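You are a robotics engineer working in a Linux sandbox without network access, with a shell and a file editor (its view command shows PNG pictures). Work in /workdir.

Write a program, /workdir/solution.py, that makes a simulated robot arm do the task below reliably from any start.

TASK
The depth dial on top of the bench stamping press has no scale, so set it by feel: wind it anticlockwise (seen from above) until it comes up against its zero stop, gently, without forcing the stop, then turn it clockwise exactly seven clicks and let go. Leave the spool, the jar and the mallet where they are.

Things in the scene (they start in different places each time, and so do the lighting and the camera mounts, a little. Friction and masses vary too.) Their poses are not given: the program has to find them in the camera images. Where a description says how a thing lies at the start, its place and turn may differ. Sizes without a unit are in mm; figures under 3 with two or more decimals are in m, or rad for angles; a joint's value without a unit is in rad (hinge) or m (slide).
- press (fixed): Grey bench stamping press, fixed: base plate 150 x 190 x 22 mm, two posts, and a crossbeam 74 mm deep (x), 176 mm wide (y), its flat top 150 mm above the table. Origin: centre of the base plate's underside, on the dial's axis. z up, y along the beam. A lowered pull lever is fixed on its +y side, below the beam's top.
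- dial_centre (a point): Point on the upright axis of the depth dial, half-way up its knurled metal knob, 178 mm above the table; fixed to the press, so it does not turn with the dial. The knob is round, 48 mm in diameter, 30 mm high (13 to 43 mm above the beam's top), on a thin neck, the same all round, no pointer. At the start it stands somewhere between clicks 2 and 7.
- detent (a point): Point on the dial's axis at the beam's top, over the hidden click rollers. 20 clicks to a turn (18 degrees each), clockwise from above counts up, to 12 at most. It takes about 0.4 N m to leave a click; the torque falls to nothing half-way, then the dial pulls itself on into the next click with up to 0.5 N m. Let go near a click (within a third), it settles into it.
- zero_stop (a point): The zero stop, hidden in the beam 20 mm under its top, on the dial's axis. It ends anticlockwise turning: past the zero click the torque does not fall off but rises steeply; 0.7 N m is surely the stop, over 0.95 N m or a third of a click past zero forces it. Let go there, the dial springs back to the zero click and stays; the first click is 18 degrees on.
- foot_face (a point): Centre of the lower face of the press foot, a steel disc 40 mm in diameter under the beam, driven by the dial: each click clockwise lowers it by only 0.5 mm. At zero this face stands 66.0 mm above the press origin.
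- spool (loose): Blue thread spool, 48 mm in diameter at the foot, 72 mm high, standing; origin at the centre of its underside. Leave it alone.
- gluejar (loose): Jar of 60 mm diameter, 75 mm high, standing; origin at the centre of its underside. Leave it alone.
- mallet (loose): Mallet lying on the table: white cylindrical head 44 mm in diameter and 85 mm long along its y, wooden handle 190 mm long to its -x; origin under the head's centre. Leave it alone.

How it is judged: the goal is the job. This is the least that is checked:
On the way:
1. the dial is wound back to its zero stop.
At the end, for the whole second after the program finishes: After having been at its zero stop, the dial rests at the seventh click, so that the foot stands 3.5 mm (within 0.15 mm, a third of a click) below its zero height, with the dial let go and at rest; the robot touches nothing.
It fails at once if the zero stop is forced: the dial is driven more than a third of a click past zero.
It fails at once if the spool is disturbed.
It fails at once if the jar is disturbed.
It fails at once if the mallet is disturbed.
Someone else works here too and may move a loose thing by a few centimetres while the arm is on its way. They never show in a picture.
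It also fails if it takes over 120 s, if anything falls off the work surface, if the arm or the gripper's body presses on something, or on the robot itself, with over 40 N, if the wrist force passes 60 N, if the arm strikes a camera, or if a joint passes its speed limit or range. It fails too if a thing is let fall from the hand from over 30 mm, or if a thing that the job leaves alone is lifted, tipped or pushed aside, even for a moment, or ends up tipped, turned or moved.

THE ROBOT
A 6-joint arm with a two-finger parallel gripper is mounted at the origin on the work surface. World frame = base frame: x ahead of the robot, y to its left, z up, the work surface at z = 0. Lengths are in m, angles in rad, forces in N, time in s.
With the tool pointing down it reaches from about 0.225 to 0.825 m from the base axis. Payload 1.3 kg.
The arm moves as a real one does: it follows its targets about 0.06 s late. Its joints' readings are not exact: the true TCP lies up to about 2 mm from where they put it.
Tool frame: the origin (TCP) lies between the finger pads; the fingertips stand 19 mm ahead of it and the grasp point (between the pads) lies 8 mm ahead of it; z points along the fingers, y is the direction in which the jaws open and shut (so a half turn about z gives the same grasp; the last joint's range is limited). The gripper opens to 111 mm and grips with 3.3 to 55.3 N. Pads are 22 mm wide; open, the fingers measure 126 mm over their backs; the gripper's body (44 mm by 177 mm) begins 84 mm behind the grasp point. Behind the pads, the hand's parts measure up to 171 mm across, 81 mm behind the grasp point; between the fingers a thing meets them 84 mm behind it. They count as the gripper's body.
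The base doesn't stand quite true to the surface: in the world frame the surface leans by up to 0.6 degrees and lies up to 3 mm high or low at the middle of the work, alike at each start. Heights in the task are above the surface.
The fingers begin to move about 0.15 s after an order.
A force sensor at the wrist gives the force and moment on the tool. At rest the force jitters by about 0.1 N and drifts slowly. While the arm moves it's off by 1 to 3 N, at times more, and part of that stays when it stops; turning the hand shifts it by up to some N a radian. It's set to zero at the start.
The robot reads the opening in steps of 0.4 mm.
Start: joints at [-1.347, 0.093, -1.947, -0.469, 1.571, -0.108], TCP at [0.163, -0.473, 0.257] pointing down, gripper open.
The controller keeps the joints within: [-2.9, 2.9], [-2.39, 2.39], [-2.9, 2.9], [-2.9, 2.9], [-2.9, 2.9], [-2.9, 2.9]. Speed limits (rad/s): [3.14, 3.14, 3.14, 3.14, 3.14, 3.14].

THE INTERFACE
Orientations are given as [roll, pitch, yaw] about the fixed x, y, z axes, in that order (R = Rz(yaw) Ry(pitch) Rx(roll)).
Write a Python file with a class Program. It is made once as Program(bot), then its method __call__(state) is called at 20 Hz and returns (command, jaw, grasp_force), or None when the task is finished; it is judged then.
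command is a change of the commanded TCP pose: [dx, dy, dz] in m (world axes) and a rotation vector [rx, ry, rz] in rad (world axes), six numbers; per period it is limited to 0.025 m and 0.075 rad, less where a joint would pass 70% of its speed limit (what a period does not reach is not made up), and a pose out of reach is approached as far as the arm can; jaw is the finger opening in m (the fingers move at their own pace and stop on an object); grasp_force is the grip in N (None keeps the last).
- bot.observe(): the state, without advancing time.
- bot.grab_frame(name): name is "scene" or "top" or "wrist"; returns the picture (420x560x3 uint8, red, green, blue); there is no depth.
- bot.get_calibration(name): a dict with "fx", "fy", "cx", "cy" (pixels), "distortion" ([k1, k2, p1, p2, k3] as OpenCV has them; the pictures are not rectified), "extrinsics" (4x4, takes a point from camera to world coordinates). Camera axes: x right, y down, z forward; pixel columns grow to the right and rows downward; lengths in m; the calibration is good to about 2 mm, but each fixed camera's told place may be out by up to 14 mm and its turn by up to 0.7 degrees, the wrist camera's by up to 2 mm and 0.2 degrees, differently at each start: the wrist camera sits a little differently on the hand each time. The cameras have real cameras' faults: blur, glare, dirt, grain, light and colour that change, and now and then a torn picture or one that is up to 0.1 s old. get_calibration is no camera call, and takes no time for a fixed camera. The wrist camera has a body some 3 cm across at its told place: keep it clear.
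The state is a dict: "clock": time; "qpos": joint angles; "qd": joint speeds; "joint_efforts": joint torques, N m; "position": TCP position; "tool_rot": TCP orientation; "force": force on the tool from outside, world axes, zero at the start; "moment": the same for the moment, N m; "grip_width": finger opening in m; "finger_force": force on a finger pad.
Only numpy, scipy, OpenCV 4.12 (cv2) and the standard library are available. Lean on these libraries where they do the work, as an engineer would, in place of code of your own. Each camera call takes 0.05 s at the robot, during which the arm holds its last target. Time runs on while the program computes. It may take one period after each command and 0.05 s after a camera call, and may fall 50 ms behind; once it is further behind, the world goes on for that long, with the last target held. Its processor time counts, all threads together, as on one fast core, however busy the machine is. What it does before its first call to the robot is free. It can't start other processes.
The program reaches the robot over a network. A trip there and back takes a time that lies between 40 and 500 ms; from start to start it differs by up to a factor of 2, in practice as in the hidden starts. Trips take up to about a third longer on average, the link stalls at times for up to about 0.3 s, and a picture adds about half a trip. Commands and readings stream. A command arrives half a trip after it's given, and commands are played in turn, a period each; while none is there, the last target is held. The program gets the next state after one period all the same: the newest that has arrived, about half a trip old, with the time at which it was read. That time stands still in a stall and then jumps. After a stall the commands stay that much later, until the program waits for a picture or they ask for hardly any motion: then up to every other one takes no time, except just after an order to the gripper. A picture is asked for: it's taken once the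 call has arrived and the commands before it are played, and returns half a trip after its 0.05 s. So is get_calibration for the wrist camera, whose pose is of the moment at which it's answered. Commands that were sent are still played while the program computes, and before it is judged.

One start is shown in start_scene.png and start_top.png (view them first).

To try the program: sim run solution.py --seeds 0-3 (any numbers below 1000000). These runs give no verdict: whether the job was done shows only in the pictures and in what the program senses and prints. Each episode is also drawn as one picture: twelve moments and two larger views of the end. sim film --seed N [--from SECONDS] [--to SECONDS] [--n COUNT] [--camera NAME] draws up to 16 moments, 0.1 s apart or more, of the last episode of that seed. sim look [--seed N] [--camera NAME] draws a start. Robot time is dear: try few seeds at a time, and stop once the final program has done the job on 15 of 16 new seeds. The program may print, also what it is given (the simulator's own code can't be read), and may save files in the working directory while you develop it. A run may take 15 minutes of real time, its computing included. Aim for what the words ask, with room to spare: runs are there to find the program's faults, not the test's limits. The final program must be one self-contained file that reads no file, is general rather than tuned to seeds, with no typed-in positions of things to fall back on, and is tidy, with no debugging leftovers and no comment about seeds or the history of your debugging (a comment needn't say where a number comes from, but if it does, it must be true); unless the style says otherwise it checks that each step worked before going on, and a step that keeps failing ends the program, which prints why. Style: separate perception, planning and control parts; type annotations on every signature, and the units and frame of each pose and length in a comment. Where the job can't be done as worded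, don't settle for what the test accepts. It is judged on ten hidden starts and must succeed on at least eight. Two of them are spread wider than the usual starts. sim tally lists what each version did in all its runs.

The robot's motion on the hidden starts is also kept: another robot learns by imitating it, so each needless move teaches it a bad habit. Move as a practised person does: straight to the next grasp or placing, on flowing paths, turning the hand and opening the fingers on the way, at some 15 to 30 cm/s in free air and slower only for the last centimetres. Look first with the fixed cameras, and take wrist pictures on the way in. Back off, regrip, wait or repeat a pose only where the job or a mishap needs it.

View /workdir/start_scene.png

View /workdir/start_top.png

```bash
cd /workdir; ls -la; sim --help; sim run --help; sim look --help; sim film --help; nproc; python3 -V
```

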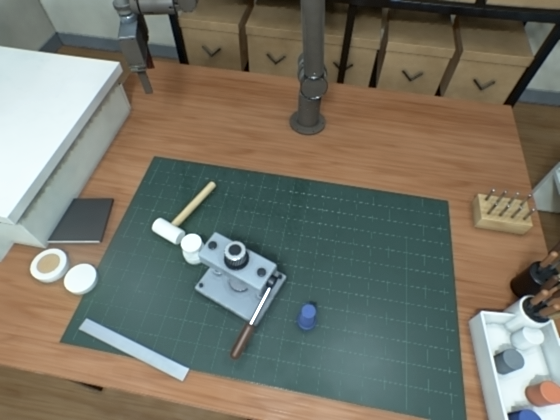

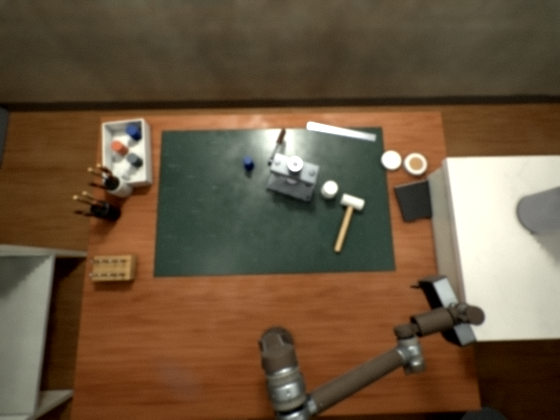

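```text
total 588
drwxr-xr-x  3 agent agent   4096 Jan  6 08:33 .
drwxr-xr-x 23 root  root    4096 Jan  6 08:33 ..
drwxr-xr-x  2 agent agent   4096 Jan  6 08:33 pics
-rw-r--r--  1 agent agent 283907 Jan  1  1970 start_scene.png
-rw-r--r--  1 agent agent 300258 Jan  1  1970 start_top.png
usage: sim [-h] {run,look,film,tally} ...

positional arguments:
  {run,look,film,tally}

options:
  -h, --help            show this help message and exit
usage: sim run [-h] [--seeds SEEDS] [--film] program

positional arguments:
  program

options:
  -h, --help     show this help message and exit
  --seeds SEEDS
  --film
usage: sim look [-h] [--seed SEED] [--camera CAMERA]

options:
  -h, --help       show this help message and exit
  --seed SEED
  --camera CAMERA
usage: sim film [-h] [--seed SEED] [--from START] [--to STOP] [--n N]
                [--camera CAMERA]

options:
  -h, --help       show this help message and exit
  --seed SEED
  --from START
  --to STOP
  --n N
  --camera CAMERA
4
Python 3.13.15
```

```bash
cd /workdir; for s in 1 2 3; do sim look --seed $s; done; sim look --seed 1 --camera wrist; ls -la . pics; sim tally
```

```text
picture: /workdir/pics/look_1.png
picture: /workdir/pics/look_2.png
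picture: /workdir/pics/look_3.png
picture: /workdir/pics/look_4.png
.:
total 588
drwxr-xr-x  3 agent agent   4096 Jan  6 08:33 .
drwxr-xr-x 23 root  root    4096 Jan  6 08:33 ..
drwxr-xr-x  2 agent agent   4096 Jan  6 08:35 pics
-rw-r--r--  1 agent agent 283907 Jan  1  1970 start_scene.png
-rw-r--r--  1 agent agent 300258 Jan  1  1970 start_top.png

pics:
total 1040
drwxr-xr-x 2 agent agent   4096 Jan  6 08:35 .
drwxr-xr-x 3 agent agent   4096 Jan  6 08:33 ..
-rw-r--r-- 1 agent agent 272835 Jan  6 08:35 look_1.png
-rw-r--r-- 1 agent agent 282133 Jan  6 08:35 look_2.png
-rw-r--r-- 1 agent agent 279667 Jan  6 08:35 look_3.png
-rw-r--r-- 1 agent agent 214576 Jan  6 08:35 look_4.png
no runs yet
```

View /workdir/pics/look_1.png

View /workdir/pics/look_2.png

View /workdir/pics/look_3.png

View /workdir/pics/look_4.png

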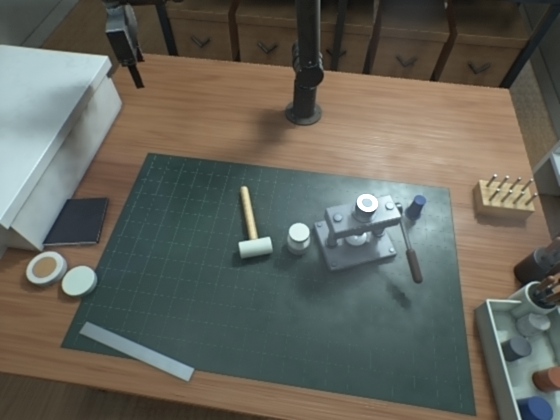

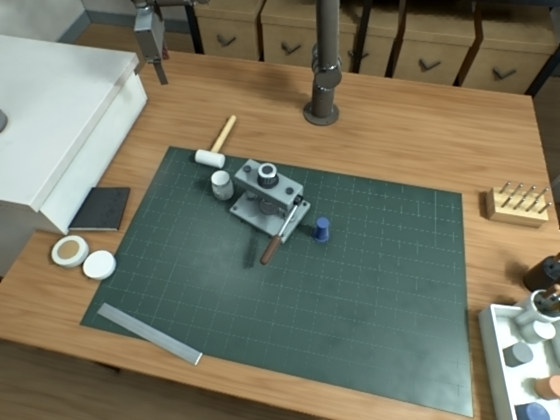

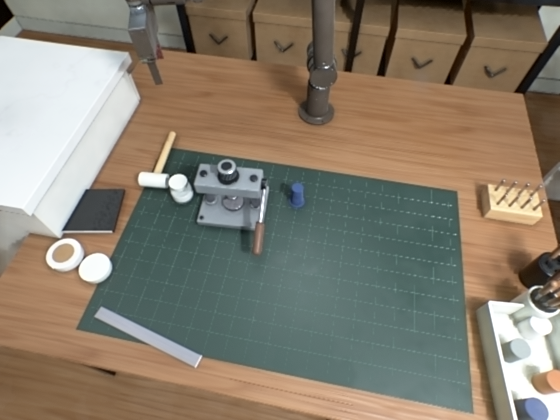

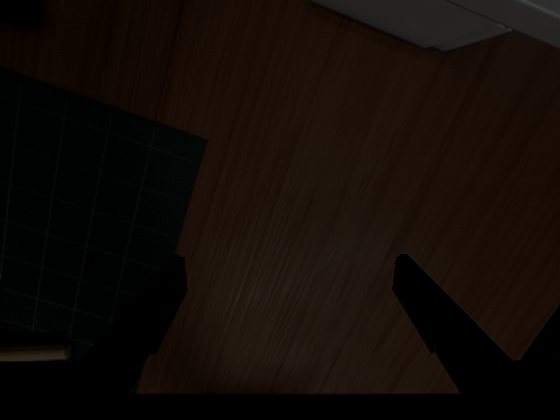

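```bash
cd /workdir; mkdir -p data; cat > probe.py <<'E'
import numpy as np, pickle, os, time, glob
class Program:
    def __init__(s, bot):
        s.bot=bot
        d={}
        print(bot.observe())
        for n in ['scene','top','wrist']:
            d[n]=(bot.grab_frame(n), bot.get_calibration(n)); print(n, bot.observe()['clock'])
        d['state']=bot.observe()
        k=len(glob.glob('/workdir/data/s*.pkl'))
        pickle.dump(d,open(f'/workdir/data/s{k:02d}_{os.getpid()}.pkl','wb'))
        if k==0:
            for n in ['scene','top','wrist']: print(d[n][1])
    def __call__(s, st):
        return None
E
sim run probe.py --seeds 0-7; ls data pics
```

```text
seed 0: ran (3.63 s)
  peaks (forces smoothed over 0.04 s; joint_speed as a share of its limit): {'wrist_N': 1.89, 'joint_speed': 0.02}
  printed:
    {'clock': 0.0, 'qpos': array([-1.34594792,  0.10392118, -1.95384734, -0.45947979,  1.57436529,
           -0.10761697]), 'qd': array([ 5.79910353e-03, -3.97283746e-02,  5.00688204e-02, -6.26982251e-02,
           -9.07777726e-03, -4.25493573e-05]), 'joint_efforts': array([ 1.85550747e-03, -1.04899434e+01,  8.09567907e+00, -1.85905199e+00,
           -6.85143981e-03,  1.33501862e-02]), 'position': array([ 0.16302395, -0.46864848,  0.24745549]), 'tool_rot': array([-3.13509071,  0.02694999, -1.23829239]), 'force': array([0., 0., 0.]), 'moment': array([-8.17357953e-05, -1.15004875e-03,  6.95676450e-04]), 'finger_force': 0.0, 'grip_width': 0.111168}
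    scene 0.45
    top 1.0667
    wrist 2.1083
seed 1: ran (3.78 s)
  peaks (forces smoothed over 0.04 s; joint_speed as a share of its limit): {'wrist_N': 1.89, 'joint_speed': 0.02}
  printed:
    {'clock': 0.0, 'qpos': array([-1.34594653,  0.10392246, -1.95384929, -0.45948118,  1.57436568,
           -0.10761328]), 'qd': array([ 0.00483193, -0.03904659,  0.0502751 , -0.06217435, -0.00638644,
            0.0011778 ]), 'joint_efforts': array([ 9.07691902e-03, -1.05336112e+01,  8.11216083e+00, -1.85410656e+00,
            2.99472662e-02,  3.10406695e-02]), 'position': array([ 0.1630246 , -0.46864787,  0.24745419]), 'tool_rot': array([-3.13509022,  0.02695179, -1.23829469]), 'force': array([0., 0., 0.]), 'moment': array([0.01332972, 0.00888597, 0.00502278]), 'finger_force': 0.0, 'grip_width': 0.111168}
    scene 0.4417
    top 1.15
    wrist 2.2667
    {'fx': 372.89000000000004, 'fy': 372.89000000000004, 'cx': 279.5, 'cy': 209.5, 'distortion': array([-0.05,  0.06,  0.  ,  0.  ,  0.  ]), 'extrinsics': array([[-0.15040472,  0.83131507, -0.53506418,  1.00559531],
           [ 0.98852304,  0.13421358, -0.06934637,  0.05542154],
           [ 0.0141642 , -0.53935329, -0.84196045,  0.91167601],
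           [ 0.        ,  0.        ,  0.        ,  1.        ]])}
    {'fx': 307.7666666666667, 'fy': 307.7666666666667, 'cx': 283.56, 'cy': 205.74333333333334, 'distortion': array([0., 0., 0., 0., 0.]), 'extrinsics': array([[-0.04149017, -0.97922018,  0.19851047,  0.26386398],
           [-0.99895028,  0.04451592,  0.01080181, -0.02399564],
           [-0.01941423, -0.19785392, -0.98003924,  1.26522429],
           [ 0.        ,  0.        ,  0.        ,  1.        ]])}
    {'fx': 340.2, 'fy': 339.885, 'cx': 280.33125, 'cy': 211.2325, 'distortion': array([-0.05332,  0.06138, -0.0001 ,  0.00027, -0.02009]), 'extrinsics': array([[-0.94503357, -0.31123254, -0.10022906,  0.19843356],
           [-0.32692073,  0.89389614,  0.30671245, -0.55066692],
           [-0.00586452,  0.32262051, -0.94651023,  0.39133756],
           [ 0.        ,  0.        ,  0.        ,  1.        ]])}
seed 2: ran (4.01 s)
  peaks (forces smoothed over 0.04 s; joint_speed as a share of its limit): {'wrist_N': 1.89, 'joint_speed': 0.02}
  printed:
    {'clock': 0.0, 'qpos': array([-1.34594465,  0.10392251, -1.95384839, -0.45947992,  1.57436416,
           -0.10761216]), 'qd': array([ 0.00465752, -0.03991981,  0.05235882, -0.06161152, -0.00706413,
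           -0.00107095]), 'joint_efforts': array([ 1.97513769e-03, -1.05629652e+01,  8.09437768e+00, -1.85971585e+00,
           -3.82977238e-03, -2.39579179e-02]), 'position': array([ 0.1630252 , -0.4686477 ,  0.24745438]), 'tool_rot': array([-3.13509172,  0.02695237, -1.23829393]), 'force': array([0., 0., 0.]), 'moment': array([-0.00020463,  0.00193652,  0.00146031]), 'finger_force': 0.0, 'grip_width': 0.111168}
    scene 0.5
    top 1.2333
    wrist 2.4583
seed 3: ran (3.31 s)
  peaks (forces smoothed over 0.04 s; joint_speed as a share of its limit): {'wrist_N': 1.89, 'joint_speed': 0.02}
  printed:
    {'clock': 0.0, 'qpos': array([-1.345946  ,  0.10392226, -1.95384979, -0.45948008,  1.57436756,
           -0.10761402]), 'qd': array([ 0.00442719, -0.03859433,  0.05162248, -0.06133311, -0.00818789,
           -0.00074251]), 'joint_efforts': array([-2.58965722e-02, -1.06122828e+01,  8.08687545e+00, -1.82235557e+00,
            1.18845457e-02, -4.74571492e-03]), 'position': array([ 0.16302513, -0.46864729,  0.2474539 ]), 'tool_rot': array([-3.13508818,  0.02695297, -1.23829342]), 'force': array([0., 0., 0.]), 'moment': array([-0.01049375,  0.00164361,  0.00799965]), 'finger_force': 0.0, 'grip_width': 0.111168}
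    scene 0.375
    top 0.9333
    wrist 1.8417
seed 4: ran (3.73 s)
  peaks (forces smoothed over 0.04 s; joint_speed as a share of its limit): {'wrist_N': 1.89, 'joint_speed': 0.02}
  printed:
    {'clock': 0.0, 'qpos': array([-1.3459462 ,  0.10392252, -1.95384879, -0.45947896,  1.57436597,
           -0.10761411]), 'qd': array([ 0.00494686, -0.03896194,  0.05107161, -0.06274043, -0.00855712,
            0.00029014]), 'joint_efforts': array([-3.83241069e-03, -1.05888031e+01,  8.08672629e+00, -1.84651000e+00,
           -3.36111479e-02, -1.81931591e-02]), 'position': array([ 0.16302475, -0.46864753,  0.24745405]), 'tool_rot': array([-3.13508972,  0.02695352, -1.23829352]), 'force': array([0., 0., 0.]), 'moment': array([ 0.00186151, -0.00348164,  0.01629237]), 'finger_force': 0.0, 'grip_width': 0.111168}
    scene 0.4667
    top 1.1167
    wrist 2.2333
seed 5: ran (4.08 s)
  peaks (forces smoothed over 0.04 s; joint_speed as a share of its limit): {'wrist_N': 1.89, 'joint_speed': 0.02}
  printed:
    {'clock': 0.0, 'qpos': array([-1.3459459 ,  0.10392104, -1.95384915, -0.45948221,  1.57436624,
           -0.10761587]), 'qd': array([ 5.47976051e-03, -3.78170725e-02,  5.07875642e-02, -6.33644435e-02,
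           -7.48053996e-03, -6.45396393e-05]), 'joint_efforts': array([-5.38475960e-04, -1.06498366e+01,  8.05337167e+00, -1.83116134e+00,
           -4.25489273e-02,  1.55334449e-02]), 'position': array([ 0.16302506, -0.46864794,  0.24745511]), 'tool_rot': array([-3.13508988,  0.02694914, -1.23829148]), 'force': array([0., 0., 0.]), 'moment': array([-0.01567963, -0.0055147 , -0.00133769]), 'finger_force': 0.0, 'grip_width': 0.111168}
    scene 0.5167
    top 1.2583
    wrist 2.55
seed 6: ran (3.37 s)
  peaks (forces smoothed over 0.04 s; joint_speed as a share of its limit): {'wrist_N': 1.89, 'joint_speed': 0.02}
  printed:
    {'clock': 0.0, 'qpos': array([-1.34594805,  0.10392081, -1.9538492 , -0.45948068,  1.5743637 ,
           -0.1076124 ]), 'qd': array([ 0.00434363, -0.03808729,  0.05157246, -0.06285086, -0.00835966,
            0.00039448]), 'joint_efforts': array([ -0.01418753, -10.59231785,   8.09217438,  -1.8153029 ,
             0.02804038,   0.01492063]), 'position': array([ 0.16302346, -0.46864807,  0.24745497]), 'tool_rot': array([-3.13509235,  0.02695078, -1.23829709]), 'force': array([0., 0., 0.]), 'moment': array([ 0.00193936, -0.01049306,  0.00723535]), 'finger_force': 0.0, 'grip_width': 0.111168}
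    scene 0.375
    top 0.9167
    wrist 1.8917
seed 7: ran (4.27 s)
  peaks (forces smoothed over 0.04 s; joint_speed as a share of its limit): {'wrist_N': 1.89, 'joint_speed': 0.02}
  printed:
    {'clock': 0.0, 'qpos': array([-1.34594754,  0.10392257, -1.9538495 , -0.45948275,  1.57436598,
           -0.10761541]), 'qd': array([ 0.004542  , -0.0392403 ,  0.05154332, -0.06199018, -0.00675188,
           -0.000851  ]), 'joint_efforts': array([-4.69710407e-03, -1.05547725e+01,  8.06518297e+00, -1.78354468e+00,
           -2.93462169e-02, -4.62813081e-02]), 'position': array([ 0.16302425, -0.46864827,  0.24745429]), 'tool_rot': array([-3.13509   ,  0.0269505 , -1.23829357]), 'force': array([0., 0., 0.]), 'moment': array([ 0.01236528, -0.00431001, -0.01141691]), 'finger_force': 0.0, 'grip_width': 0.111168}
    scene 0.55
    top 1.3917
    wrist 2.7
8 run
data:
s00_1121.pkl
s01_1119.pkl
s02_1122.pkl
s03_1118.pkl
s04_1829.pkl
s05_1835.pkl
s06_1831.pkl
s07_1838.pkl

pics:
look_1.png
look_2.png
look_3.png
look_4.png
```

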